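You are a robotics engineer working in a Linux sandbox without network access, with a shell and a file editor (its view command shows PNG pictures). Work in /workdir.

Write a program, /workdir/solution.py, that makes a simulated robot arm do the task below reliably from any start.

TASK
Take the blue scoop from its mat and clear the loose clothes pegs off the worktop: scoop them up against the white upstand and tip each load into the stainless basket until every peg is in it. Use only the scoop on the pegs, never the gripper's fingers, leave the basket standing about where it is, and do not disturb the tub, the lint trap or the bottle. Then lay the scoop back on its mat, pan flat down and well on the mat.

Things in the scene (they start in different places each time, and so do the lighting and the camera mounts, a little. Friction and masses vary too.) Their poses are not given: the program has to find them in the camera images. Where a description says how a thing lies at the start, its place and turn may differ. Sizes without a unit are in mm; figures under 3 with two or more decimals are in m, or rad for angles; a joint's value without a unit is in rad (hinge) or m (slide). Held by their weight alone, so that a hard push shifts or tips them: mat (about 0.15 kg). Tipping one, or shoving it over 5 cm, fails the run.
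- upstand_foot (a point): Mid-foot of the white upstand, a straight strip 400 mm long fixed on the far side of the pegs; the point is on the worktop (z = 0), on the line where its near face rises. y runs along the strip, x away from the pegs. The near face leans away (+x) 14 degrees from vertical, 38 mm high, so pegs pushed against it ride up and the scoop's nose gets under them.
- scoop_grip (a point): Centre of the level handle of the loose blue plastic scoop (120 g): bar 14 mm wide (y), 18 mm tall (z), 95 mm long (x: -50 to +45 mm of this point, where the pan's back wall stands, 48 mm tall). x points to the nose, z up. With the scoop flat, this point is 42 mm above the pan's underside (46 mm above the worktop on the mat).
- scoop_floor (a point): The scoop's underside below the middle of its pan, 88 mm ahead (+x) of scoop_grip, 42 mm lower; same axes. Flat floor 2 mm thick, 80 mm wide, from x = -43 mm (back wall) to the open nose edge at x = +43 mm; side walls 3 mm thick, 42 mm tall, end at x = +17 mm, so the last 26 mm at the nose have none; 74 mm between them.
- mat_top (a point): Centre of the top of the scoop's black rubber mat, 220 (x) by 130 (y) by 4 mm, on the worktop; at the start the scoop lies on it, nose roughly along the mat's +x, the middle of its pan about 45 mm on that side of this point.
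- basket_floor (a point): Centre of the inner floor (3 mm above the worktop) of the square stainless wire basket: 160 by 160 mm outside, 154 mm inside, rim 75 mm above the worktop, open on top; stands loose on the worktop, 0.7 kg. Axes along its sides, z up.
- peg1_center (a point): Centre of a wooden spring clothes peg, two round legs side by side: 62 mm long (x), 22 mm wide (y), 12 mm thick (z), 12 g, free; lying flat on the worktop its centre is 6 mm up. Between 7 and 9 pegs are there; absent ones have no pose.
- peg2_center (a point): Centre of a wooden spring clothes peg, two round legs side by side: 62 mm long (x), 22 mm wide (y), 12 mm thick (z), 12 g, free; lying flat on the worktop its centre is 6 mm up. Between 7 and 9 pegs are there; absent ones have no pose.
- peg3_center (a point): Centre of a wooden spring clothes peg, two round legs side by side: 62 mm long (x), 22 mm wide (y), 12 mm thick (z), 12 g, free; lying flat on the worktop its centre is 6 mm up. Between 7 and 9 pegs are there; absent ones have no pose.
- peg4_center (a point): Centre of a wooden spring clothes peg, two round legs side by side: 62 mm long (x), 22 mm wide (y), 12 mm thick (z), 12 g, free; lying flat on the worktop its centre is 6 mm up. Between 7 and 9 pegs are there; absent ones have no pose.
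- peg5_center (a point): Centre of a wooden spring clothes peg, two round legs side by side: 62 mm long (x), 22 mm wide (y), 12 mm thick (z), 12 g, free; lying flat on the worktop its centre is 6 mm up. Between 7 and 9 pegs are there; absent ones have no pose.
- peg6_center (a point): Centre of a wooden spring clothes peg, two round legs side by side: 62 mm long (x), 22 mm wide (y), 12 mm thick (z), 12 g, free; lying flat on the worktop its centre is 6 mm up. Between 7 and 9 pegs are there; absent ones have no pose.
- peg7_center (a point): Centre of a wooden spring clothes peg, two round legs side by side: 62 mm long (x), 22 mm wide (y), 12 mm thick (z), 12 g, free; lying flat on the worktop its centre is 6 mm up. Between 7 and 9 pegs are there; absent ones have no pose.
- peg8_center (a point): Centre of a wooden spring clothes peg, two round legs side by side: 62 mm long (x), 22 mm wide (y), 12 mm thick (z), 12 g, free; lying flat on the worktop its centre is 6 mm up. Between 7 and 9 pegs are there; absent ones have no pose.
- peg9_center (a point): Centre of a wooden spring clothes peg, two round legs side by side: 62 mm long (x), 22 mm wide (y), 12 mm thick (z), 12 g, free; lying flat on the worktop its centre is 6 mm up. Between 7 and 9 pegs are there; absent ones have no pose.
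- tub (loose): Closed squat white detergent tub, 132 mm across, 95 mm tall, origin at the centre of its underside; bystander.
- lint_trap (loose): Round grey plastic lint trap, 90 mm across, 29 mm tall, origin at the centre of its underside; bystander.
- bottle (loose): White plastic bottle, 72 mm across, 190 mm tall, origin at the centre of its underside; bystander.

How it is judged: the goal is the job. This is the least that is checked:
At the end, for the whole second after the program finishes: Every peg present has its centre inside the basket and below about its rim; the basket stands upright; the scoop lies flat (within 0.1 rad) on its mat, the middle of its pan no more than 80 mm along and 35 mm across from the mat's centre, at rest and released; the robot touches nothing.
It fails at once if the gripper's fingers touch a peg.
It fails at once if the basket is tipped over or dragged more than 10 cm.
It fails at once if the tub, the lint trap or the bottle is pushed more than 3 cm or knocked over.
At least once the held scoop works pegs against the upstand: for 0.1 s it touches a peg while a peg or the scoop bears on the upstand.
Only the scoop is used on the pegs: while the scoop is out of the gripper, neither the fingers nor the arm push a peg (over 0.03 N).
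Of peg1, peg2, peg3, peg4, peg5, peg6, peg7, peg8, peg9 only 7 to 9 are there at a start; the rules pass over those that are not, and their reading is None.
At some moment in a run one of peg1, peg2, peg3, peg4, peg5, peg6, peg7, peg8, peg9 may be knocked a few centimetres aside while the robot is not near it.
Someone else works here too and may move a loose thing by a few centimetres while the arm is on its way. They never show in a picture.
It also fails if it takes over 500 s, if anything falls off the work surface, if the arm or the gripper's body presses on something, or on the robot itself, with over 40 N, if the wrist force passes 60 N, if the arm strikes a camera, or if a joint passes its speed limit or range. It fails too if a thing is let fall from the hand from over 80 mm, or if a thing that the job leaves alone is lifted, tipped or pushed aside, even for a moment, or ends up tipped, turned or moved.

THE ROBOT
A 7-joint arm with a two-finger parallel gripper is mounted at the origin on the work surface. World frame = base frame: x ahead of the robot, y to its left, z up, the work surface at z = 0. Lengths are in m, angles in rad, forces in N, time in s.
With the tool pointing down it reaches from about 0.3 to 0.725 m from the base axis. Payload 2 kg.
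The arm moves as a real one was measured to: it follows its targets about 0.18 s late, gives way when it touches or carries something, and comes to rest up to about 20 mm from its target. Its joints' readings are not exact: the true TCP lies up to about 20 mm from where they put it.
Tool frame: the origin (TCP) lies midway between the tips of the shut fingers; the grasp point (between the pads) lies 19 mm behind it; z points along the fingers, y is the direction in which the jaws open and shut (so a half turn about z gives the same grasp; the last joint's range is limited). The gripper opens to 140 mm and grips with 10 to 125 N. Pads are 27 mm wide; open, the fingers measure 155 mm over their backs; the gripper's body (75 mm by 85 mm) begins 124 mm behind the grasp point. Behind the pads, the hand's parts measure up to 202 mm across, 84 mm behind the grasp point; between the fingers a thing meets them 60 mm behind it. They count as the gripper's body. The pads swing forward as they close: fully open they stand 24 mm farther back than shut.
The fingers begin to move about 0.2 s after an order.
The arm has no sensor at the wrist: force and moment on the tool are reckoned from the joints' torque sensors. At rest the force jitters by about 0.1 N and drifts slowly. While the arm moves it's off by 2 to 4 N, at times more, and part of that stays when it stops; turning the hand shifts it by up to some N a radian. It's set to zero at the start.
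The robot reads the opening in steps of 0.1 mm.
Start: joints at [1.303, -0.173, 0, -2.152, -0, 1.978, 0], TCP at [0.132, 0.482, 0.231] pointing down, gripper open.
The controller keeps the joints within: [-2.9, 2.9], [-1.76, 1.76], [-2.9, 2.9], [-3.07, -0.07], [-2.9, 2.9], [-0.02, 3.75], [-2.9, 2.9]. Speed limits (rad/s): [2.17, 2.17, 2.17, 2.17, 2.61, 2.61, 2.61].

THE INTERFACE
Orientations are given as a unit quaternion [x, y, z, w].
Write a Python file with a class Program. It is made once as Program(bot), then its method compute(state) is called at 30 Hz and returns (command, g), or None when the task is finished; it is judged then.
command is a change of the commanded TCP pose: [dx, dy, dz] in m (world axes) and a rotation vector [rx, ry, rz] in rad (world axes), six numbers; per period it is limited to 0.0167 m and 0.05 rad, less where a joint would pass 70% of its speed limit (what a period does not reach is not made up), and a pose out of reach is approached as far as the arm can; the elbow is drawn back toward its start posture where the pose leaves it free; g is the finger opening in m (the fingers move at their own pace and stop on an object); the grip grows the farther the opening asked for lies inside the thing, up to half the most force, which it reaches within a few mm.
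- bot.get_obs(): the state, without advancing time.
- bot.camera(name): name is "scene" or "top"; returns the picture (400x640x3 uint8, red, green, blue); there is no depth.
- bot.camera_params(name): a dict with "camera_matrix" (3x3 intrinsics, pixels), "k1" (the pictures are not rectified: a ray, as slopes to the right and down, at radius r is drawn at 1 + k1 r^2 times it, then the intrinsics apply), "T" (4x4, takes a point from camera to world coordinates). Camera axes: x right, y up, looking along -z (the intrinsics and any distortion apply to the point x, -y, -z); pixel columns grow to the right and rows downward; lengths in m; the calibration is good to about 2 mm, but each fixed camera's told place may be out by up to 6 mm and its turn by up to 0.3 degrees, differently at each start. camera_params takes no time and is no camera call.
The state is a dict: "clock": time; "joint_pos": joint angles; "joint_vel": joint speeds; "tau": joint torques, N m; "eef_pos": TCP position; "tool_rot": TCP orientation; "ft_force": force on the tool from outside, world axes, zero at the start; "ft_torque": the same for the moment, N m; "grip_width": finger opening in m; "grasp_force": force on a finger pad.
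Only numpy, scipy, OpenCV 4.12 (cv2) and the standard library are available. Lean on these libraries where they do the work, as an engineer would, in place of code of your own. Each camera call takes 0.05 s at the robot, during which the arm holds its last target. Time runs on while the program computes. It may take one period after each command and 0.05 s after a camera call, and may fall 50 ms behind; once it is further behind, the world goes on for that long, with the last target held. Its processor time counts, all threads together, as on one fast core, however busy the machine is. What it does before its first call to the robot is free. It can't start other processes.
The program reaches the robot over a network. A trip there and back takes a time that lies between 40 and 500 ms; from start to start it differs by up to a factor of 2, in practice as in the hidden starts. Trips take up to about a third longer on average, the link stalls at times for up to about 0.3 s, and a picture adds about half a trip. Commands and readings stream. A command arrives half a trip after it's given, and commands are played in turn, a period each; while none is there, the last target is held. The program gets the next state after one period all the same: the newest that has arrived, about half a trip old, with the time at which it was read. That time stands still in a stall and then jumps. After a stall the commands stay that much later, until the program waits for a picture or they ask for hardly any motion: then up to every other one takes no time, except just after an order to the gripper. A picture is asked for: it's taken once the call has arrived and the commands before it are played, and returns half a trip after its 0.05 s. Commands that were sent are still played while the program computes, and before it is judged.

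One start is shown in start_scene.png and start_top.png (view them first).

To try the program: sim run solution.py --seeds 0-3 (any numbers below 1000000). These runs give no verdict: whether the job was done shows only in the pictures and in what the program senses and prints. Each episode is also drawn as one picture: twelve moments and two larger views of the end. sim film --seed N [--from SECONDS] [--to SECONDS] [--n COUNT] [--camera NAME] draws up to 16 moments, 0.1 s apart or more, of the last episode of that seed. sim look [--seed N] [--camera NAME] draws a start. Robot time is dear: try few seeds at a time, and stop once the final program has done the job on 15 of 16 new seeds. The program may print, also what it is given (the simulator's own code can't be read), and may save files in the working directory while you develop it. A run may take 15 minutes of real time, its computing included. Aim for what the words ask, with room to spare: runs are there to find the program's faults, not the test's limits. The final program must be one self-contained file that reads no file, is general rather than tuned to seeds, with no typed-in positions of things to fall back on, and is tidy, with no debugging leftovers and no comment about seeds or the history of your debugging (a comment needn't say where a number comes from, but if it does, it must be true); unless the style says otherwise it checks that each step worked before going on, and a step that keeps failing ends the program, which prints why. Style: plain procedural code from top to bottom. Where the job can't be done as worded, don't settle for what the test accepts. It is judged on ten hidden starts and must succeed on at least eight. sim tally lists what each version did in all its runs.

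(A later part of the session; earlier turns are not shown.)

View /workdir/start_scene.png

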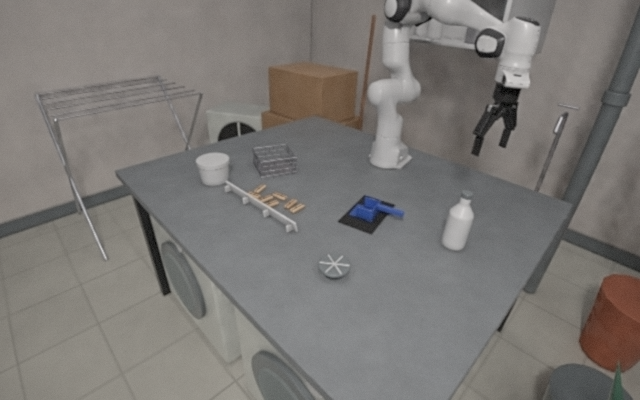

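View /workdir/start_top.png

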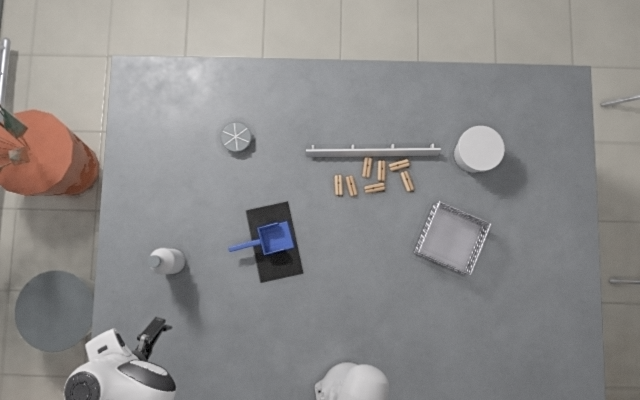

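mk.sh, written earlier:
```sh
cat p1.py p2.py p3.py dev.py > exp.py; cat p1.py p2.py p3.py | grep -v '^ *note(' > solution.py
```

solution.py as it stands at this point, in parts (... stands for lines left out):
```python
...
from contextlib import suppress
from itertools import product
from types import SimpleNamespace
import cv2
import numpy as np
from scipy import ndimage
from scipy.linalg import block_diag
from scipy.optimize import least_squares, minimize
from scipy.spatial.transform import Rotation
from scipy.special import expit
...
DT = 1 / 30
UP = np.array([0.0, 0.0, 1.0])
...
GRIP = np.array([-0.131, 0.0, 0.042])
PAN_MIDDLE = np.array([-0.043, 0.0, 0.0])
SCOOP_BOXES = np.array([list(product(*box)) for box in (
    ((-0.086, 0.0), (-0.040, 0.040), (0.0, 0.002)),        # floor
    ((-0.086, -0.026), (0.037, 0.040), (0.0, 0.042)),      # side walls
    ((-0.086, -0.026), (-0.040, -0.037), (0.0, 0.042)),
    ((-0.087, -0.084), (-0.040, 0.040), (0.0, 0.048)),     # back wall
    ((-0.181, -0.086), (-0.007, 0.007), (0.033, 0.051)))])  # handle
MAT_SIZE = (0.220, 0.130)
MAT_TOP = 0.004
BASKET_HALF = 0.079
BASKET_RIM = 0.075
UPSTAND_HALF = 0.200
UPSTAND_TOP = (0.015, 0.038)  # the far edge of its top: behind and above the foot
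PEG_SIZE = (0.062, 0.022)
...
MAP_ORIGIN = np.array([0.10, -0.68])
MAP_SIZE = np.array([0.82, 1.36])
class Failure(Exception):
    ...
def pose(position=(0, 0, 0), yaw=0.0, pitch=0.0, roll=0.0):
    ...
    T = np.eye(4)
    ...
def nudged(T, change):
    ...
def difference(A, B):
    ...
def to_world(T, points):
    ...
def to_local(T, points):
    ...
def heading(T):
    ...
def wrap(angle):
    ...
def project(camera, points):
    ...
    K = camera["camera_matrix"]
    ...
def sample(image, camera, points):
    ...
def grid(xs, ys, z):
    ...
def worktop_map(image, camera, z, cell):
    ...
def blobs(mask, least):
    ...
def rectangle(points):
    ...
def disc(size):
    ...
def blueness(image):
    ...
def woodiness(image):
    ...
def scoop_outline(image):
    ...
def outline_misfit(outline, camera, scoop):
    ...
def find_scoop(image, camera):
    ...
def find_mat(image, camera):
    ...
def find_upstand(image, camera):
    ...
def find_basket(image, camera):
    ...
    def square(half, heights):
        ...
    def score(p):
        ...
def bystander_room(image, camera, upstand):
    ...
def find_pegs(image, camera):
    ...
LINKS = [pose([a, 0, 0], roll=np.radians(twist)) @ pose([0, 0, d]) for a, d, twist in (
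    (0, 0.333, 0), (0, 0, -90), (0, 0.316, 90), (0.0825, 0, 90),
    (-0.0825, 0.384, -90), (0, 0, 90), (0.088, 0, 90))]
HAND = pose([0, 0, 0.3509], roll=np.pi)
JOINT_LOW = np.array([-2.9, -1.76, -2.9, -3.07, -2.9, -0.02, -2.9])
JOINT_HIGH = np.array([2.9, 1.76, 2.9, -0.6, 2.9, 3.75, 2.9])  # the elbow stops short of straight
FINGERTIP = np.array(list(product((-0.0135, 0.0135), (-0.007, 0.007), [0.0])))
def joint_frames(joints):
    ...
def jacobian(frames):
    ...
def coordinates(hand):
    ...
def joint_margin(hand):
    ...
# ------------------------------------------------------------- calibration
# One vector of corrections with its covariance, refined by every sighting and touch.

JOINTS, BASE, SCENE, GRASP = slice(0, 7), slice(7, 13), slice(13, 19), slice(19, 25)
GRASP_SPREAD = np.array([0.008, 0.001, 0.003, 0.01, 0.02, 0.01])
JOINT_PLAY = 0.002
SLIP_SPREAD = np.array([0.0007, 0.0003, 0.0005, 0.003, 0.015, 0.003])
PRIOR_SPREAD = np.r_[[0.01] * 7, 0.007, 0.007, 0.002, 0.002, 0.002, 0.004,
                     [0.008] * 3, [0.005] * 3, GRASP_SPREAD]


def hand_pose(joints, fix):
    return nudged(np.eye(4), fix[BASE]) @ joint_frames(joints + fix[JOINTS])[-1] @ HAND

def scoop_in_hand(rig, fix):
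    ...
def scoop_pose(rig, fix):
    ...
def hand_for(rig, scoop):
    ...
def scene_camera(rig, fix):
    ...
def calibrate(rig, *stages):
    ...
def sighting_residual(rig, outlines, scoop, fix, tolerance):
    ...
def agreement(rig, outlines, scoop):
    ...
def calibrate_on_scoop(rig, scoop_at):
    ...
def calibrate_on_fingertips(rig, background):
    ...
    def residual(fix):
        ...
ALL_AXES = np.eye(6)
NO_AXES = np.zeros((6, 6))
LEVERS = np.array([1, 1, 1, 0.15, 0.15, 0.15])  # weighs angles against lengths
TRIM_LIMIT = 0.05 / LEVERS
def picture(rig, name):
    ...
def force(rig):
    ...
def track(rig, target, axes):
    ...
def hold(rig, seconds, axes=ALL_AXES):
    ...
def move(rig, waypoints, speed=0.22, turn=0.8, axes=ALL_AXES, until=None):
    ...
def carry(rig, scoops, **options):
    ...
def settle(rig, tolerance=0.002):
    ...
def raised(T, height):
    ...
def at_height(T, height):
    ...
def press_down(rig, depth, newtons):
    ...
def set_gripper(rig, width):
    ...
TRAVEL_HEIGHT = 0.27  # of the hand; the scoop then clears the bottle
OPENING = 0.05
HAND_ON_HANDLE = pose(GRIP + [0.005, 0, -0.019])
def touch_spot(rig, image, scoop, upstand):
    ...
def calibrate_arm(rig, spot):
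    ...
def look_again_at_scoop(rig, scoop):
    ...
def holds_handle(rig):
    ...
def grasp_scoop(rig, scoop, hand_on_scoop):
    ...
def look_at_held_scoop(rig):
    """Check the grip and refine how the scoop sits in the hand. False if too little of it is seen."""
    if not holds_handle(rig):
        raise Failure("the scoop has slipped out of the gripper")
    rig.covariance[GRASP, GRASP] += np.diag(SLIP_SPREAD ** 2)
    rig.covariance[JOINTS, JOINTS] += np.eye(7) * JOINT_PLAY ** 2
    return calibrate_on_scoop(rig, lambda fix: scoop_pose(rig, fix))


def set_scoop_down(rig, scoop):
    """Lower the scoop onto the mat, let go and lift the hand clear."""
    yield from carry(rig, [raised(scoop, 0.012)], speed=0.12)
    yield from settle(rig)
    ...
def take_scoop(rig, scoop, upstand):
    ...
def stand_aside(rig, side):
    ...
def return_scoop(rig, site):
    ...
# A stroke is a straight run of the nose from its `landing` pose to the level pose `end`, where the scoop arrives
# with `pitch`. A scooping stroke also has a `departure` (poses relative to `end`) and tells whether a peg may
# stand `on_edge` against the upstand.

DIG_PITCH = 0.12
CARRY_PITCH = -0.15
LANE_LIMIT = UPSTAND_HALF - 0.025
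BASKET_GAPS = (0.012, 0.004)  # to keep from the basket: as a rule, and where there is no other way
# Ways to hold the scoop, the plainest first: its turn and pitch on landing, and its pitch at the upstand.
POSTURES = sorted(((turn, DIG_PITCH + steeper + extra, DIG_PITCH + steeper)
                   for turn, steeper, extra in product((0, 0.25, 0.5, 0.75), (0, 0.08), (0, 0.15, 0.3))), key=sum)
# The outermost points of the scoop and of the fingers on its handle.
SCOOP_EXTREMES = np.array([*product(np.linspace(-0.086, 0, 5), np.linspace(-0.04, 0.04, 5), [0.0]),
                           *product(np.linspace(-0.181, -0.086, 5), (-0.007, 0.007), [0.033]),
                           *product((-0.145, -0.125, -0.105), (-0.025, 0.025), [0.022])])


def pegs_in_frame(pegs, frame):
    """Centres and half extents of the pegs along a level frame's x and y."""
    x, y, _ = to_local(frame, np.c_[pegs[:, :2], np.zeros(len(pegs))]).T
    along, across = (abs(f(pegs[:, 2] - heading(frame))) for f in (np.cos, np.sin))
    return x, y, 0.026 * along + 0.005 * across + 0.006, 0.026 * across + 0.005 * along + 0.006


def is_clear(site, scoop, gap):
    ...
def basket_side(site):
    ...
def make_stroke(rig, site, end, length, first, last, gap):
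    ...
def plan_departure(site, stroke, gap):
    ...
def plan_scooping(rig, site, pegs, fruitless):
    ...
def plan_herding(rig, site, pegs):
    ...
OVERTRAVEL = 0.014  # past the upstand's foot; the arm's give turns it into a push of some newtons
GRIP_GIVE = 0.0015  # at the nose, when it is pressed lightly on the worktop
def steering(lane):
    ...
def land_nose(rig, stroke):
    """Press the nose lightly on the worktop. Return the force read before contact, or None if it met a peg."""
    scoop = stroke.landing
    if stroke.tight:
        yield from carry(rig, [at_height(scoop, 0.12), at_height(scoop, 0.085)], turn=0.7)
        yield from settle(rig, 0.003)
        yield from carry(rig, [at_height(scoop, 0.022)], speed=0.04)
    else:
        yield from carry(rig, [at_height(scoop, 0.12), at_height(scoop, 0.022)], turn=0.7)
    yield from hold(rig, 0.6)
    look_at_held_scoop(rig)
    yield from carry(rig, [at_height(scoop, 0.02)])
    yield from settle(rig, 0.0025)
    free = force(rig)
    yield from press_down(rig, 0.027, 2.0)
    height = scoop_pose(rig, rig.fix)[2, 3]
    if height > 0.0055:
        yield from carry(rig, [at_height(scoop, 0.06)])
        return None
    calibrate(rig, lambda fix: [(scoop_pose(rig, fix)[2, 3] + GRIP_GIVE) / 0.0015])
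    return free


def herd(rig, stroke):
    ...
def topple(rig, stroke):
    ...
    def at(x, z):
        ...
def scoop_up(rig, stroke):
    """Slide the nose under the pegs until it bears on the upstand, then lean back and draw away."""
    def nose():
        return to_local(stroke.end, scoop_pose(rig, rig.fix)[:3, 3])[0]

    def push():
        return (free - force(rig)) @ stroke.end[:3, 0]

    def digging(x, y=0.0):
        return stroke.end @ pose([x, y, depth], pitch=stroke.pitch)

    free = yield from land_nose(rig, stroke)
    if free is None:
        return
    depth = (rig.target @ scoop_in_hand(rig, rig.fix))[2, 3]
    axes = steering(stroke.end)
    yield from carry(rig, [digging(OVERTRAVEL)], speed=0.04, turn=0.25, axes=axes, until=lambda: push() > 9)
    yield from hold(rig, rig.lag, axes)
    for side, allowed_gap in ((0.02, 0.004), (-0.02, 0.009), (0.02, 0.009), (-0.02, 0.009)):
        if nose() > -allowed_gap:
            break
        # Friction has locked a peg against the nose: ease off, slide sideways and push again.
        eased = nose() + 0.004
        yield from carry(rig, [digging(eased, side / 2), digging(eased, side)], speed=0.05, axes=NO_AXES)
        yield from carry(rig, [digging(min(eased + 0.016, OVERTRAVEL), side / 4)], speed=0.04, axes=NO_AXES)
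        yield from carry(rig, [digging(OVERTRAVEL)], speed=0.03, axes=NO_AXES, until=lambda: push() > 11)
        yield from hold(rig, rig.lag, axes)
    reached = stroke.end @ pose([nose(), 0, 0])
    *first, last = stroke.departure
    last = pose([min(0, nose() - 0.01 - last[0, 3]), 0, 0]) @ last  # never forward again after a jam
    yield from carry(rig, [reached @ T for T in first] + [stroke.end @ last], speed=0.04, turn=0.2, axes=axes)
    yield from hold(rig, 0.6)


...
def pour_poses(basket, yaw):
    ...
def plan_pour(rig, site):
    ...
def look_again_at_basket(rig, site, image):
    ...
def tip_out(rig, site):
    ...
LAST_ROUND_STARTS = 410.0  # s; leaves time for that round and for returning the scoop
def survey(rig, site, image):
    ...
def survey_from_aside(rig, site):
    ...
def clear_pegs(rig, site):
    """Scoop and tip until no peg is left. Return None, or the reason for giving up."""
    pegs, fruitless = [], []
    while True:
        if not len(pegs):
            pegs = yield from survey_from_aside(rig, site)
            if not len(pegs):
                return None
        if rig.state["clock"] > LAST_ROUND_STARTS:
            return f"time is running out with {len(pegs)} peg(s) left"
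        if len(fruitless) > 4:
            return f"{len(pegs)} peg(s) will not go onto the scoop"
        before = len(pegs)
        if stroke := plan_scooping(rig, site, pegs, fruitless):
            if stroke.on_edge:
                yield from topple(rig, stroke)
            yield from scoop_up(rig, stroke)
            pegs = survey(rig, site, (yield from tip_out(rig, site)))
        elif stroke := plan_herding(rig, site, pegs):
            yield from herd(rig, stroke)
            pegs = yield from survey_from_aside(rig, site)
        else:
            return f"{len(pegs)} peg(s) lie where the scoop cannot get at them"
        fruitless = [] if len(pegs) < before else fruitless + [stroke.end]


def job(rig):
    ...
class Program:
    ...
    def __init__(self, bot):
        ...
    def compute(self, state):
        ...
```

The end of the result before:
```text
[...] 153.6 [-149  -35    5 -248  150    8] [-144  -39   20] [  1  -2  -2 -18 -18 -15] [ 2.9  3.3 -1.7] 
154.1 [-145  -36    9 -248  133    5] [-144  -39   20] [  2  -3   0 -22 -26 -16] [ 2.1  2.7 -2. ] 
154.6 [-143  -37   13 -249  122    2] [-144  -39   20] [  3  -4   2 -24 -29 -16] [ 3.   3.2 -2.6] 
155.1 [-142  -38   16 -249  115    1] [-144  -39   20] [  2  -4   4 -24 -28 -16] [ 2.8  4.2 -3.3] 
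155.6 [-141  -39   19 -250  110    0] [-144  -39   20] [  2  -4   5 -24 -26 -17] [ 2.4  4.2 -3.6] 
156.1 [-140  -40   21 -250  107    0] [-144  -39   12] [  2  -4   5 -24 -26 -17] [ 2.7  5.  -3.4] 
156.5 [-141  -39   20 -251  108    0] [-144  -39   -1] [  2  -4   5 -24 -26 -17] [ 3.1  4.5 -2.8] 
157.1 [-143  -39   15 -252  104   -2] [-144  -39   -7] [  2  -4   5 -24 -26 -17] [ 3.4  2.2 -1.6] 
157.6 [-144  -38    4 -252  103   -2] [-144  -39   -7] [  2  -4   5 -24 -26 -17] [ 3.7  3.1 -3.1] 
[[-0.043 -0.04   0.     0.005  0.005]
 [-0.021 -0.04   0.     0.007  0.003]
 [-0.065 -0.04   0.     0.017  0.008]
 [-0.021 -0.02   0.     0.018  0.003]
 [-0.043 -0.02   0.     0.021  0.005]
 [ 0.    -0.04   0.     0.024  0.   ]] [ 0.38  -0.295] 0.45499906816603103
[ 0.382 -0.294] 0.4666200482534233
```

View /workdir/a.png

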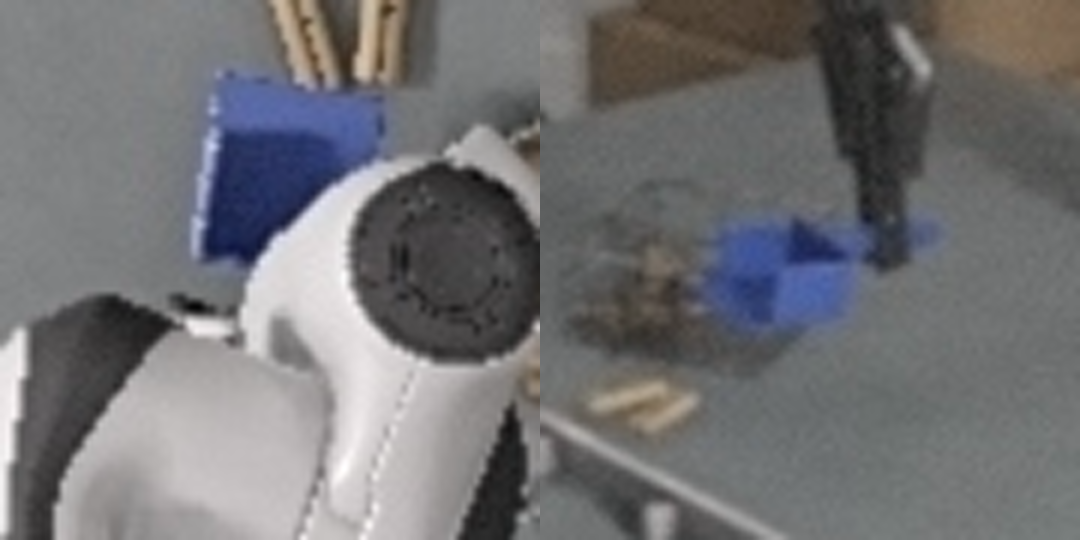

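```bash
cd /workdir; python3 - <<'E'
s=open('p3.py').read()
s=s.replace("BASKET_GAPS = (0.012, 0.004) ","BASKET_GAPS = (0.014, 0.009, 0.006) ")
a=s.index('SCOOP_EXTREMES = ');b=s.index('def pegs_in_frame')
s=s[:a]+'''SCOOP_EXTREMES = np.array([*product(np.linspace(-0.086, 0, 22), (-0.04, 0.04), [0.0]),
                           *product((-0.086, 0), np.linspace(-0.04, 0.04, 21), [0.0]),
                           *product(np.linspace(-0.181, -0.086, 24), (-0.007, 0, 0.007), [0.033]),
                           *product(np.linspace(-0.145, -0.105, 9), (-0.025, 0.025), [0.022])])


'''+s[b:]
s=s.replace('''    rig.covariance[GRASP, GRASP] += np.diag(SLIP_SPREAD ** 2)
    rig.covariance[JOINTS, JOINTS] += np.eye(7) * JOINT_PLAY ** 2
    return calibrate_on_scoop(rig, lambda fix: scoop_pose(rig, fix))
''','''    rig.covariance[JOINTS, JOINTS] += np.eye(7) * JOINT_PLAY ** 2
    for spread in (SLIP_SPREAD, KNOCK_SPREAD):
        rig.covariance[GRASP, GRASP] += np.diag(spread ** 2)
        if calibrate_on_scoop(rig, lambda fix: scoop_pose(rig, fix)):
            return True
        rig.covariance[GRASP, GRASP] -= np.diag(spread ** 2)
    return False
''')
a=s.index('    if stroke.tight:');b=s.index('    yield from hold(rig, 0.6)\n    look_at_held_scoop')
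s=s[:a]+'''    yield from carry(rig, [at_height(scoop, 0.12), at_height(scoop, 0.085 if stroke.tight else 0.022)], turn=0.7)
    if stroke.tight:
        yield from hold(rig, 0.6)
        look_at_held_scoop(rig)
        yield from settle(rig)
        free = force(rig)
        if (yield from carry(rig, [at_height(scoop, 0.022)], speed=0.025, until=lambda: (force(rig) - free)[2] > 5)):
            print("The scoop met the basket's rim; trying again.")
            yield from carry(rig, [at_height(scoop, 0.12)])
            return None
'''+s[b:]
s=s.replace("or None if it met a peg","or None if it is blocked")
s=s.replace('''    if height > 0.0055:
''','''    if height > 0.0055:
        print("The nose came down on a peg; trying again.")
''')
s=s.replace('''        before = len(pegs)
''','''        before = len(pegs)
        print(f"{rig.state['clock']:.0f} s: {before} peg(s) on the worktop.")
''')
open('p3.py','w').write(s)
s=open('p2.py').read()
s=s.replace("PRIOR_SPREAD =","KNOCK_SPREAD = np.array([0.002, 0.0003, 0.002, 0.003, 0.15, 0.003])\nPRIOR_SPREAD =")
open('p2.py','w').write(s)
E
sh mk.sh; sed -n '/^# ---* calibration/,$p' solution.py; awk 'length>120' solution.py; grep -n note solution.py
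```

```text
# ------------------------------------------------------------- calibration
# One vector of corrections with its covariance, refined by every sighting and touch.

JOINTS, BASE, SCENE, GRASP = slice(0, 7), slice(7, 13), slice(13, 19), slice(19, 25)
GRASP_SPREAD = np.array([0.008, 0.001, 0.003, 0.01, 0.02, 0.01])
JOINT_PLAY = 0.002
SLIP_SPREAD = np.array([0.0007, 0.0003, 0.0005, 0.003, 0.015, 0.003])
KNOCK_SPREAD = np.array([0.002, 0.0003, 0.002, 0.003, 0.15, 0.003])
PRIOR_SPREAD = np.r_[[0.01] * 7, 0.007, 0.007, 0.002, 0.002, 0.002, 0.004,
                     [0.008] * 3, [0.005] * 3, GRASP_SPREAD]


def hand_pose(joints, fix):
    return nudged(np.eye(4), fix[BASE]) @ joint_frames(joints + fix[JOINTS])[-1] @ HAND


def scoop_in_hand(rig, fix):
    return nudged(np.eye(4), fix[GRASP]) @ rig.grasp


def scoop_pose(rig, fix):
    return hand_pose(rig.state["joint_pos"], fix) @ scoop_in_hand(rig, fix)


def hand_for(rig, scoop):
    return scoop @ np.linalg.inv(scoop_in_hand(rig, rig.fix))


def scene_camera(rig, fix):
    return dict(rig.scene, T=nudged(rig.scene["T"], fix[SCENE]))


def calibrate(rig, *stages):
    """Fold in a measurement: residual functions in standard deviations, from coarse to fine."""
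    root = np.linalg.cholesky(rig.covariance)
    step = np.zeros(len(root))
    for residual in stages:
        fit = least_squares(lambda s: np.r_[s, residual(rig.fix + root @ s)], step, ftol=1e-3, max_nfev=10)
        step = fit.x
    rig.fix = rig.fix + root @ step
    rig.covariance = root @ np.linalg.inv(fit.jac.T @ fit.jac) @ root.T


def sighting_residual(rig, outlines, scoop, fix, tolerance):
    """Misfit in both cameras. Points well inside the model count little: they are edges of what hides it."""
    misfit = np.r_[outline_misfit(outlines[0], rig.top, scoop),
                   outline_misfit(outlines[1], scene_camera(rig, fix), scoop)]
    return 0.6 * misfit / (1 + (misfit / tolerance) ** 2) ** np.where(misfit < 0, 0.5, 0.3)


def agreement(rig, outlines, scoop):
    """The share of the outline points that lie on the outline of a scoop at this pose."""
    close = abs(sighting_residual(rig, outlines, scoop, rig.fix, np.inf)) < 0.6
    return close.sum() / max(len(close), 60)


def calibrate_on_scoop(rig, scoop_at):
    """Refine the calibration on the scoop, whose pose is scoop_at(fix). False if it is not seen there."""
    outlines = [scoop_outline(picture(rig, name)) for name in ("top", "scene")]
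    before = rig.fix, rig.covariance
    calibrate(rig, *(lambda fix, tolerance=tolerance: sighting_residual(rig, outlines, scoop_at(fix), fix, tolerance)
                     for tolerance in (2.5, 0.7)))
    seen = agreement(rig, outlines, scoop_at(rig.fix)) > 0.35
    if not seen:
        rig.fix, rig.covariance = before
    return seen


def calibrate_on_fingertips(rig, background):
    """The shut fingers rest on the worktop: that gives their height, the scene camera the rest."""
    ratio = picture(rig, "scene").mean(-1) / background.mean(-1).clip(10)
    joints = rig.state["joint_pos"]
    tip, above = project(scene_camera(rig, rig.fix), to_world(hand_pose(joints, rig.fix), [[0, 0, 0], 0.04 * UP]))
    down = (tip - above) / np.linalg.norm(tip - above)
    across = np.array([down[1], -down[0]])
    window = cv2.resize(cv2.getRectSubPix(ratio / np.median(ratio), (41, 41), tuple(tip)), None, fx=4, fy=4)
    patches = blobs(window < 0.62, 400)
    if not patches:
        raise Failure("the fingertips are not to be seen")
    pixels = (max(patches, key=len)[:, ::-1] + 0.5) / 4 - 20.5 + tip
    end = (pixels @ down).max()
    middle = (pixels[pixels @ down > end - 7] @ across).mean()

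    def residual(fix):
        hand = hand_pose(joints, fix)
        corners = project(scene_camera(rig, fix), to_world(hand, FINGERTIP))
        return [((corners @ down).max() - end) / 0.7, ((corners @ across).mean() - middle) / 0.4, hand[2, 3] / 0.001]

    if np.abs(residual(rig.fix)[:2]).max() > 30:
        raise Failure("the fingertips are not where they should be")
    calibrate(rig, residual)


# ------------------------------------------------------------------ motion
# These generators yield one command a period.

ALL_AXES = np.eye(6)
NO_AXES = np.zeros((6, 6))
LEVERS = np.array([1, 1, 1, 0.15, 0.15, 0.15])  # weighs angles against lengths
TRIM_LIMIT = 0.05 / LEVERS


def picture(rig, name):
    image = rig.bot.camera(name).astype(np.float32)
    rig.state = rig.bot.get_obs()
    return image


def force(rig):
    return np.mean(rig.forces[-4:], 0)


def track(rig, target, axes):
    """One period. Friction holds the arm off its path; a slow trim along `axes` takes that out."""
    rig.target = target
    rig.trail = (rig.trail + [target])[-int((rig.lag + 0.4) / DT):]
    hand = hand_pose(rig.state["joint_pos"], rig.fix)
    trail = np.array(rig.trail)
    errors = np.hstack([trail[:, :3, 3] - hand[:3, 3],
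                        Rotation.from_matrix(trail[:, :3, :3] @ hand[:3, :3].T).as_rotvec()])
    error = errors[np.linalg.norm(errors * LEVERS, axis=1).argmin()].clip(-0.006 / LEVERS, 0.006 / LEVERS)
    if rig.state["clock"] > rig.last_clock:
        rig.trim = np.clip(rig.trim + axes @ error * DT * 0.6 / rig.lag, -TRIM_LIMIT, TRIM_LIMIT)
        rig.forces = rig.forces[-9:] + [rig.state["ft_force"]]
        rig.last_clock = rig.state["clock"]
    if np.linalg.norm(force(rig)) > 45:
        raise Failure("the hand has run into something")
    frames = joint_frames(rig.state["joint_pos"])
    reading_error = difference(frames[-1] @ HAND, hand)
    command = difference(nudged(target, reading_error + rig.trim), rig.commanded)
    # Stay inside the controller's limits, which would drop part of the command.
    joint_speed = abs(np.linalg.lstsq(jacobian(frames), command, rcond=1e-3)[0]).max() / DT
    command /= max(1, np.linalg.norm(command[:3]) / 0.012, np.linalg.norm(command[3:]) / 0.04, joint_speed / 1.25)
    rig.commanded = nudged(rig.commanded, command)
    yield command


def hold(rig, seconds, axes=ALL_AXES):
    for _ in range(int(seconds / DT)):
        yield from track(rig, rig.target, axes)


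def move(rig, waypoints, speed=0.22, turn=0.8, axes=ALL_AXES, until=None):
    """Take the hand through the waypoints, corners rounded. True if `until` cut the move short."""
    knots = np.array([coordinates(hand) for hand in [rig.target, *waypoints]])
    legs = np.diff(knots, axis=0)
    seconds = np.maximum(np.linalg.norm(legs[:, :3], axis=1) / speed, np.linalg.norm(legs[:, 3:], axis=1) / turn)
    times = np.r_[0, np.cumsum(seconds + 1e-6)]
    ticks = np.arange(-0.3, times[-1] + 0.35, DT)
    path = np.column_stack([np.interp(ticks, times, column) for column in knots.T])
    for point in ndimage.gaussian_filter1d(path, 4, axis=0, mode="nearest", radius=9):
        if until and until():
            return True
        yield from track(rig, pose(point[:3], *point[3:]), axes)
    return False


def carry(rig, scoops, **options):
    """Like `move`, for poses of the held scoop."""
    return (yield from move(rig, [hand_for(rig, scoop) for scoop in scoops], **options))


def settle(rig, tolerance=0.002):
    """Wait until the hand has arrived."""
    yield from hold(rig, rig.lag)
    for _ in range(40):
        error = abs(difference(rig.target, hand_pose(rig.state["joint_pos"], rig.fix)) * LEVERS).max()
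        if error < tolerance:
            return
        yield from hold(rig, 0.11)
    if error > 0.012:
        raise Failure("the arm does not reach its target")


def raised(T, height):
    return pose(height * UP) @ T


def at_height(T, height):
    return raised(T, height - T[2, 3])


def press_down(rig, depth, newtons):
    """Go down by `depth`, then in small steps until something bears the hand with this force."""
    free = force(rig)[2]
    for step in [depth] + [0.004] * 6:
        yield from move(rig, [raised(rig.target, -step)], speed=0.025, axes=NO_AXES)
        yield from hold(rig, rig.lag, NO_AXES)
        if force(rig)[2] - free > newtons:
            return
    raise Failure("the scoop does not touch down")


def set_gripper(rig, width):
    rig.opening = width
    yield from hold(rig, rig.lag + 0.9, NO_AXES)


# ------------------------------------------- taking and returning the scoop

TRAVEL_HEIGHT = 0.27  # of the hand; the scoop then clears the bottle
OPENING = 0.05
HAND_ON_HANDLE = pose(GRIP + [0.005, 0, -0.019])


def touch_spot(rig, image, scoop, upstand):
    """A bare place on the worktop, as near as may be to the scoop."""
    view = cv2.GaussianBlur(np.log(worktop_map(image, rig.top, 0.0, 0.004).clip(10)), (0, 0), 1)
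    edges = cv2.morphologyEx(view, cv2.MORPH_GRADIENT, disc(3)).max(-1) > 0.13
    room = ndimage.distance_transform_edt(~edges) * 0.004
    spots = MAP_ORIGIN + np.argwhere(room > 0.08) * 0.004
    reach = np.linalg.norm(spots, axis=1)
    local = to_local(upstand, np.c_[spots, 0 * reach])
    spots = spots[(reach > 0.36) & (reach < 0.6) & (local[:, 0] < -0.18) & (abs(local[:, 1]) < UPSTAND_HALF)]
    if not len(spots):
        raise Failure("there is no bare place to touch the worktop")
    return spots[np.linalg.norm(spots - to_world(scoop, GRIP)[:2], axis=1).argmin()]


def calibrate_arm(rig, spot):
    """Touch the worktop with the shut fingers and see where they really are."""
    background = picture(rig, "scene")
    hand = pose([*spot, 0.03], np.arctan2(spot[1], spot[0]))
    rig.opening = 0.0
    yield from move(rig, [at_height(rig.target, TRAVEL_HEIGHT), at_height(hand, TRAVEL_HEIGHT), hand])
    yield from settle(rig, 0.004)
    free = force(rig)[2]
    if not (yield from move(rig, [at_height(hand, -0.04)], speed=0.008, axes=NO_AXES,
                            until=lambda: force(rig)[2] - free > 5)):
        raise Failure("the fingers do not find the worktop")
    yield from hold(rig, rig.lag, NO_AXES)
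    calibrate_on_fingertips(rig, background)
    rig.target = hand_pose(rig.state["joint_pos"], rig.fix)
    yield from move(rig, [at_height(hand, 0.1)], axes=NO_AXES)


def look_again_at_scoop(rig, scoop):
    """Pose of the lying scoop, which the hand may partly hide and someone may have shifted."""
    outlines = [scoop_outline(picture(rig, name)) for name in ("top", "scene")]
    found = []
    for shift in ((0, 0), (0.03, 0), (-0.03, 0), (0, 0.03), (0, -0.03)):
        guess = np.r_[scoop[:2, 3] + shift, heading(scoop)]
        for tolerance in (4.0, 0.7):
            guess = least_squares(
                lambda p: sighting_residual(rig, outlines, pose([*p[:2], MAT_TOP], p[2]), rig.fix, tolerance),
                guess, x_scale=[0.01, 0.01, 0.1], max_nfev=15).x
        found.append(pose([*guess[:2], MAT_TOP], guess[2]))
    scoop = max(found, key=lambda T: agreement(rig, outlines, T))
    if agreement(rig, outlines, scoop) < 0.5:
        raise Failure("the scoop is not seen lying flat")
    return scoop


def holds_handle(rig):
    return 0.008 < rig.state["grip_width"] < 0.018 and rig.state["grasp_force"] > 20


def grasp_scoop(rig, scoop, hand_on_scoop):
    """Take the lying scoop by its handle and lift it a little."""
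    for _ in range(5):
        rig.opening = OPENING
        yield from move(rig, [at_height(rig.target, 0.1), at_height(scoop @ hand_on_scoop, 0.1),
                              at_height(scoop @ hand_on_scoop, 0.075)], turn=1.0)
        yield from settle(rig)
        expected, scoop = scoop, look_again_at_scoop(rig, scoop)
        if abs(difference(scoop, expected) * LEVERS).max() > 0.008:
            continue
        free = force(rig)[2]
        if (yield from move(rig, [scoop @ hand_on_scoop], speed=0.04, until=lambda: force(rig)[2] - free > 8)):
            continue
        yield from settle(rig, 0.0015)
        expected, scoop = scoop, look_again_at_scoop(rig, scoop)
        if abs(difference(scoop, expected) * LEVERS).max() > 0.012:
            continue
        yield from set_gripper(rig, 0.0)
        if holds_handle(rig):
            break
        yield from set_gripper(rig, OPENING)
    else:
        raise Failure("the handle cannot be grasped")
    # The pads centre and square the handle; they leave its pitch as it was.
    lying = np.linalg.inv(hand_pose(rig.state["joint_pos"], rig.fix)) @ scoop @ hand_on_scoop
    rig.grasp = np.linalg.inv(hand_on_scoop)
    rig.fix[GRASP] = difference(lying, np.eye(4)) * [1, 0, 1, 0, 1, 0]
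    rig.covariance[GRASP, :] = rig.covariance[:, GRASP] = 0
    rig.covariance[GRASP, GRASP] = np.diag(GRASP_SPREAD ** 2)
    yield from move(rig, [raised(rig.target, 0.04)], speed=0.08)
    yield from settle(rig, 0.004)
    if not look_at_held_scoop(rig):
        raise Failure("the scoop has not come up with the hand")


def look_at_held_scoop(rig):
    """Check the grip and refine how the scoop sits in the hand. False if too little of it is seen."""
    if not holds_handle(rig):
        raise Failure("the scoop has slipped out of the gripper")
    rig.covariance[JOINTS, JOINTS] += np.eye(7) * JOINT_PLAY ** 2
    for spread in (SLIP_SPREAD, KNOCK_SPREAD):
        rig.covariance[GRASP, GRASP] += np.diag(spread ** 2)
        if calibrate_on_scoop(rig, lambda fix: scoop_pose(rig, fix)):
            return True
        rig.covariance[GRASP, GRASP] -= np.diag(spread ** 2)
    return False


def set_scoop_down(rig, scoop):
    """Lower the scoop onto the mat, let go and lift the hand clear."""
    yield from carry(rig, [raised(scoop, 0.012)], speed=0.12)
    yield from settle(rig)
    yield from press_down(rig, 0.016, 3.0)
    yield from set_gripper(rig, OPENING)
    if rig.state["grip_width"] < OPENING - 0.01:
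        raise Failure("the gripper does not open")
    yield from move(rig, [at_height(rig.target, 0.1)], speed=0.08)


def take_scoop(rig, scoop, upstand):
    """Pick the scoop up. One that points at the robot, beyond the wrist's range, is turned on its mat first."""
    if joint_margin(scoop @ HAND_ON_HANDLE) < 0.12:
        pan = to_world(scoop, PAN_MIDDLE)
        bearing = np.arctan2(pan[1], pan[0])
        turned = min((pose(pan, bearing + turn) @ pose(-PAN_MIDDLE) for turn in (-2.3, 2.3)),
                     key=lambda T: abs(to_local(upstand, to_world(T, GRIP))[1]))
        yield from grasp_scoop(rig, scoop, HAND_ON_HANDLE @ pose(yaw=np.pi))
        yield from carry(rig, [raised(turned, 0.04)])
        yield from set_scoop_down(rig, turned)
        scoop = turned
    yield from grasp_scoop(rig, scoop, HAND_ON_HANDLE)


def stand_aside(rig, side):
    """Go high to the left (side > 0) or right, leaning back, so that the top camera sees worktop and pan."""
    aside = pose(yaw=np.sign(side)) @ pose([0.48, 0, TRAVEL_HEIGHT], pitch=-0.12)
    bearings = np.linspace(np.arctan2(rig.target[1, 3], rig.target[0, 3]), np.sign(side), 4)[1:-1]
    arc = [pose(yaw=bearing) @ pose([0.48, 0, TRAVEL_HEIGHT]) for bearing in bearings]
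    yield from move(rig, [at_height(rig.target, TRAVEL_HEIGHT), *arc, aside], speed=0.28, turn=0.9)
    yield from hold(rig, 0.5)


def return_scoop(rig, site):
    """Lay the scoop along the middle of its mat, stand back and check that it lies there."""
< truncated lines 342-411 >
...the top, so the scoop draws back while
    it is low. Where the basket stands behind the handle, the handle swings aside as it does so.
    """
    side, dig = basket_side(site), stroke.pitch
    options = [[(0.004, 0, 0.006, 0, dig - 0.1), (0.003, 0, 0.02, 0, -0.1), (-back, 0, 0.026, 0, -0.1)]
               for back in (0.06, 0.04)]
    options += [[(0.004, 0, 0.012, 0, dig - 0.06), (-0.04 * swing, 0, 0.028, side * swing, dig - 0.15),
                 (-0.03 - 0.04 * swing, -0.02 * side * swing, 0.034, side * swing, -0.08)] for swing in (0.25, 0.5, 0.75)]
    for knots in options:
        path = np.vstack([np.linspace(a, b, 4) for a, b in zip(knots, knots[1:])])
        if all(is_clear(site, stroke.end @ pose(point[:3], *point[3:]), gap) for point in path):
            return [pose(knot[:3], *knot[3:]) for knot in knots]
    return None


def plan_scooping(rig, site, pegs, fruitless):
    """The stroke to the upstand that takes the most pegs whole and clips the fewest; None if there is none."""
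    x, y, half_x, half_y = pegs_in_frame(pegs[pegs_in_frame(pegs, site.upstand)[0] < 0.01], site.upstand)
    lanes = np.arange(-LANE_LIMIT, LANE_LIMIT + 0.001, 0.002)
    offset = abs(y - lanes[:, None])
    caught = expit((0.040 - offset - half_y) / 0.004)
    clipped = 1 - caught - expit((offset - half_y - 0.038) / 0.003)
    outward = (y - lanes[:, None]) * y > 0  # a clipped peg there is shoved toward the upstand's end
    score = (caught * (1 - 4 * offset) - clipped * (0.5 + 25 * half_x + 8 * outward * abs(y))).sum(1)
    score -= 3 * (1 - caught.max(1, initial=0))
    for end in fruitless:
        score -= np.exp(-((lanes - to_local(site.upstand, end[:3, 3])[1]) / 0.006) ** 2)
    for i in np.argsort(-score):
        if ((offset[i] < 0.026) & (abs(y) < LANE_LIMIT + 0.01)).any():
            end = site.upstand @ pose([0, lanes[i], 0])
            length = 0.018 - (x - half_x)[offset[i] - half_y < 0.052].min()
            on_edge = ((offset[i] < 0.035) & (x > -0.013)).any()
            length = max(length, 0.065) if on_edge else length
            for gap, (turn, landing_pitch, pitch) in product(BASKET_GAPS, POSTURES):
                stroke = make_stroke(rig, site, end, length + 0.025 * turn,
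                                     (basket_side(site) * turn, landing_pitch), (0, pitch), gap)
                if stroke and (departure := plan_departure(site, stroke, gap)):
                    stroke.departure, stroke.on_edge = departure, on_edge
                    return stroke
    return None


def plan_herding(rig, site, pegs):
    """A stroke that pushes or rakes a stray peg toward the middle of the patch; None if there is none."""
    pushes_and_rake = ((0, 0.4), (0, 0.7), (0, 0.2), (np.pi, 0.9))
    for gap, peg in product(BASKET_GAPS, pegs):
        x, y, _ = to_local(site.upstand, [*peg[:2], 0])
        way, far = np.arctan2(-y, -0.09 - x), np.hypot(y, 0.09 + x)
        directions = sorted(np.arange(24) * np.pi / 12, key=lambda direction: abs(wrap(direction - way)))[:11]
        for direction, off_centre in product(directions, (0, 0.015, -0.015, 0.03, -0.03)):
            at_peg = site.upstand @ pose([x, y, 0], direction) @ pose([0, off_centre, 0])
            ahead, across, half_x, half_y = pegs_in_frame(pegs, at_peg)
            behind = next((d for d in np.arange(0.02, 0.15, 0.005)
                           if not ((abs(ahead + d) < half_x + 0.013) & (abs(across) < half_y + 0.042)).any()), 0.15)
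            distance = np.clip(far * np.cos(direction - way) - 0.03, 0.06, 0.25)
            end = at_peg @ pose([distance, 0, 0])
            swept = to_world(at_peg, grid(np.linspace(-behind - 0.05, distance, 15), np.linspace(-0.04, 0.04, 5), 0))
            if (abs(to_local(site.upstand, swept)[..., :2] - [0.02, 0]) < [0.022, UPSTAND_HALF + 0.005]).all(-1).any():
                continue
            for angles in pushes_and_rake:
                if stroke := make_stroke(rig, site, end, behind + distance, angles, angles, gap):
                    return stroke
    return None


# ----------------------------------------------------------------- scooping

OVERTRAVEL = 0.014  # past the upstand's foot; the arm's give turns it into a push of some newtons
GRIP_GIVE = 0.0015  # at the nose, when it is pressed lightly on the worktop


def steering(lane):
    """Trim axes for sliding along a lane: sideways, roll and yaw. The rest stays compliant."""
    sideways = np.outer(lane[:3, 1], lane[:3, 1])
    return block_diag(sideways, np.eye(3) - sideways)


def land_nose(rig, stroke):
    """Press the nose lightly on the worktop. Return the force read before contact, or None if it is blocked."""
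    scoop = stroke.landing
    yield from carry(rig, [at_height(scoop, 0.12), at_height(scoop, 0.085 if stroke.tight else 0.022)], turn=0.7)
    if stroke.tight:
        yield from hold(rig, 0.6)
        look_at_held_scoop(rig)
        yield from settle(rig)
        free = force(rig)
        if (yield from carry(rig, [at_height(scoop, 0.022)], speed=0.025, until=lambda: (force(rig) - free)[2] > 5)):
            print("The scoop met the basket's rim; trying again.")
            yield from carry(rig, [at_height(scoop, 0.12)])
            return None
    yield from hold(rig, 0.6)
    look_at_held_scoop(rig)
    yield from carry(rig, [at_height(scoop, 0.02)])
    yield from settle(rig, 0.0025)
    free = force(rig)
    yield from press_down(rig, 0.027, 2.0)
    height = scoop_pose(rig, rig.fix)[2, 3]
    if height > 0.0055:
        print("The nose came down on a peg; trying again.")
        yield from carry(rig, [at_height(scoop, 0.06)])
        return None
    calibrate(rig, lambda fix: [(scoop_pose(rig, fix)[2, 3] + GRIP_GIVE) / 0.0015])
    return free


def herd(rig, stroke):
    """Push a peg along the worktop with the nose."""
    forward, axes = stroke.end[:3, 0], steering(stroke.end)
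    if (yield from land_nose(rig, stroke)) is not None:
        yield from move(rig, [pose(stroke.length * forward) @ rig.target], speed=0.06, axes=axes)
        yield from move(rig, [pose(0.06 * UP - 0.01 * forward) @ rig.target], speed=0.1, axes=axes)


def topple(rig, stroke):
    """Lay flat a peg that stands on edge: slide the nose down the upstand onto it and draw it back."""
    def at(x, z):
        return stroke.end @ pose([x, 0, z], pitch=stroke.pitch + 0.15)

    yield from carry(rig, [at(-0.012, 0.12), at(-0.012, 0.032)], turn=0.7)
    yield from settle(rig, 0.003)
    yield from carry(rig, [at(0.018, 0.032), at(0.012, 0.012)], speed=0.03, axes=NO_AXES)
    yield from carry(rig, [at(-0.025, 0.014), at(-0.035, 0.05)], speed=0.03, axes=NO_AXES)


def scoop_up(rig, stroke):
    """Slide the nose under the pegs until it bears on the upstand, then lean back and draw away."""
    def nose():
        return to_local(stroke.end, scoop_pose(rig, rig.fix)[:3, 3])[0]

    def push():
        return (free - force(rig)) @ stroke.end[:3, 0]

    def digging(x, y=0.0):
        return stroke.end @ pose([x, y, depth], pitch=stroke.pitch)

    free = yield from land_nose(rig, stroke)
    if free is None:
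        return
    depth = (rig.target @ scoop_in_hand(rig, rig.fix))[2, 3]
    axes = steering(stroke.end)
    yield from carry(rig, [digging(OVERTRAVEL)], speed=0.04, turn=0.25, axes=axes, until=lambda: push() > 9)
    yield from hold(rig, rig.lag, axes)
    for side, allowed_gap in ((0.02, 0.004), (-0.02, 0.009), (0.02, 0.009), (-0.02, 0.009)):
        if nose() > -allowed_gap:
            break
        # Friction has locked a peg against the nose: ease off, slide sideways and push again.
        eased = nose() + 0.004
        yield from carry(rig, [digging(eased, side / 2), digging(eased, side)], speed=0.05, axes=NO_AXES)
        yield from carry(rig, [digging(min(eased + 0.016, OVERTRAVEL), side / 4)], speed=0.04, axes=NO_AXES)
        yield from carry(rig, [digging(OVERTRAVEL)], speed=0.03, axes=NO_AXES, until=lambda: push() > 11)
        yield from hold(rig, rig.lag, axes)
    reached = stroke.end @ pose([nose(), 0, 0])
    *first, last = stroke.departure
    last = pose([min(0, nose() - 0.01 - last[0, 3]), 0, 0]) @ last  # never forward again after a jam
    yield from carry(rig, [reached @ T for T in first] + [stroke.end @ last], speed=0.04, turn=0.2, axes=axes)
    yield from hold(rig, 0.6)


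# ------------------------------------------------------------------ tipping

def pour_poses(basket, yaw):
    """Poses of the scoop from arriving over the basket to tipped with its nose below the rim."""
    over = pose(basket[:3, 3], yaw)
    return [over @ pose([x, 0, z], pitch=pitch) for x, z, pitch in (
        (0.0, 0.12, CARRY_PITCH), (-0.01, 0.09, 0.2), (-0.02, 0.074, 0.55), (-0.024, 0.07, 0.95))]


def plan_pour(rig, site):
    """The heading for tipping: the handle trails toward the pegs' side, and the joints have room."""
    away = site.basket[:2, 3] - to_world(site.upstand, [-0.25, 0, 0])[:2]
    options = []
    for turn in np.arange(-1.4, 1.41, 0.2):
        yaw = np.arctan2(away[1], away[0]) + turn
        arriving, tipped = (joint_margin(hand_for(rig, scoop)) for scoop in pour_poses(site.basket, yaw)[::3])
        if min(arriving, tipped) > 0.2:
            options.append((min(tipped, 0.7) - 0.5 * abs(turn), yaw))
    if not options:
        raise Failure("the basket is out of reach")
    return max(options)[1]


def look_again_at_basket(rig, site, image):
    """Someone may have shifted the basket. The arm may hide it, so only a find nearby is believed."""
    with suppress(Failure):
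        found = find_basket(image, rig.top)
        if np.linalg.norm(found[:3, 3] - site.basket[:3, 3]) < 0.08:
            site.basket = found


def tip_out(rig, site):
    """Carry the load over the basket and tip it in. Return a top picture taken meanwhile."""
    yaw = plan_pour(rig, site)
    arrival = pour_poses(site.basket, yaw)[0]
    here = rig.target @ scoop_in_hand(rig, rig.fix)
    yield from carry(rig, [at_height(here, 0.11), arrival], speed=0.14, turn=0.5)
    yield from hold(rig, 0.3)
    look_again_at_basket(rig, site, picture(rig, "top"))
    poses = pour_poses(site.basket, yaw)
    yield from carry(rig, poses, speed=0.1, turn=0.42)
    yield from hold(rig, 0.8)
    image = picture(rig, "top")
    yield from carry(rig, [at_height(poses[2], 0.12), at_height(poses[1], 0.13)], turn=0.5)
    return image


# ------------------------------------------------------------------ the job

LAST_ROUND_STARTS = 410.0  # s; leaves time for that round and for returning the scoop


def survey(rig, site, image):
    """Bring the loose things' places up to date and return the pegs that lie outside the basket."""
    look_again_at_basket(rig, site, image)
    with suppress(Failure):
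        site.mat = find_mat(image, rig.top)
    pegs = find_pegs(image, rig.top)
    x, y, _, _ = pegs_in_frame(pegs, site.basket)
    return pegs[np.maximum(abs(x), abs(y)) > BASKET_HALF + 0.004]


def survey_from_aside(rig, site):
    """Return the pegs on the worktop, seen with the arm out of the way. Any left in the pan are tipped out first."""
    for _ in range(3):
        yield from stand_aside(rig, site.mat[1, 3])
        image = picture(rig, "top")
        pan = to_world(scoop_pose(rig, rig.fix), grid(np.linspace(-0.078, -0.008, 18), np.linspace(-0.03, 0.03, 15), 0))
        loaded = (sample(woodiness(image), rig.top, pan) > 0.3).mean() > 0.04
        pegs = survey(rig, site, image)
        if loaded or len(pegs):
            yield from carry(rig, [site.upstand @ pose([-0.05, 0, 0.22])], speed=0.28)
        if not loaded:
            return pegs
        yield from tip_out(rig, site)
    raise Failure("a peg stays stuck in the scoop")


def clear_pegs(rig, site):
    """Scoop and tip until no peg is left. Return None, or the reason for giving up."""
    pegs, fruitless = [], []
    while True:
        if not len(pegs):
            pegs = yield from survey_from_aside(rig, site)
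            if not len(pegs):
                return None
        if rig.state["clock"] > LAST_ROUND_STARTS:
            return f"time is running out with {len(pegs)} peg(s) left"
        if len(fruitless) > 4:
            return f"{len(pegs)} peg(s) will not go onto the scoop"
        before = len(pegs)
        print(f"{rig.state['clock']:.0f} s: {before} peg(s) on the worktop.")
        if stroke := plan_scooping(rig, site, pegs, fruitless):
            if stroke.on_edge:
                yield from topple(rig, stroke)
            yield from scoop_up(rig, stroke)
            pegs = survey(rig, site, (yield from tip_out(rig, site)))
        elif stroke := plan_herding(rig, site, pegs):
            yield from herd(rig, stroke)
            pegs = yield from survey_from_aside(rig, site)
        else:
            return f"{len(pegs)} peg(s) lie where the scoop cannot get at them"
        fruitless = [] if len(pegs) < before else fruitless + [stroke.end]


def job(rig):
    # Find everything. The time the pictures take tells how slow the link is.
    started = rig.state["clock"]
    image = sum(picture(rig, "top") for _ in range(3)) / 3
    rig.lag = np.clip(0.25 + 0.75 * (rig.state["clock"] - started) / 3, 0.35, 1.1)
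    scoop, upstand = find_scoop(image, rig.top), find_upstand(image, rig.top)
    site = SimpleNamespace(upstand=upstand, mat=find_mat(image, rig.top), basket=find_basket(image, rig.top),
                           room=bystander_room(image, rig.top, upstand))

    if not calibrate_on_scoop(rig, lambda fix: scoop):
        raise Failure("the two cameras disagree about the scoop")
    yield from calibrate_arm(rig, touch_spot(rig, image, scoop, upstand))
    yield from take_scoop(rig, scoop, upstand)
    trouble = yield from clear_pegs(rig, site)
    yield from return_scoop(rig, site)
    if trouble:
        raise Failure(trouble)
    print("Done: no peg is left on the worktop, and the scoop is back on its mat.")


class Program:
    """Steps the job once a period."""

    def __init__(self, bot):
        state = bot.get_obs()
        fix = np.zeros(len(PRIOR_SPREAD))
        hand = hand_pose(state["joint_pos"], fix)
        self.rig = SimpleNamespace(
            bot=bot, state=state, top=bot.camera_params("top"), scene=bot.camera_params("scene"),
            fix=fix, covariance=np.diag(PRIOR_SPREAD ** 2), grasp=np.eye(4),
            target=hand, commanded=hand, trail=[], trim=np.zeros(6), opening=state["grip_width"],
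            forces=[np.zeros(3)], last_clock=-1.0, lag=0.5)
        self.steps = job(self.rig)

    def compute(self, state):
        self.rig.state = state
        try:
            return next(self.steps), self.rig.opening
        except StopIteration:
            return None
        except Failure as failure:
            print(f"Stopped: {failure}.")
            return None
                 (-0.03 - 0.04 * swing, -0.02 * side * swing, 0.034, side * swing, -0.08)] for swing in (0.25, 0.5, 0.75)]
```

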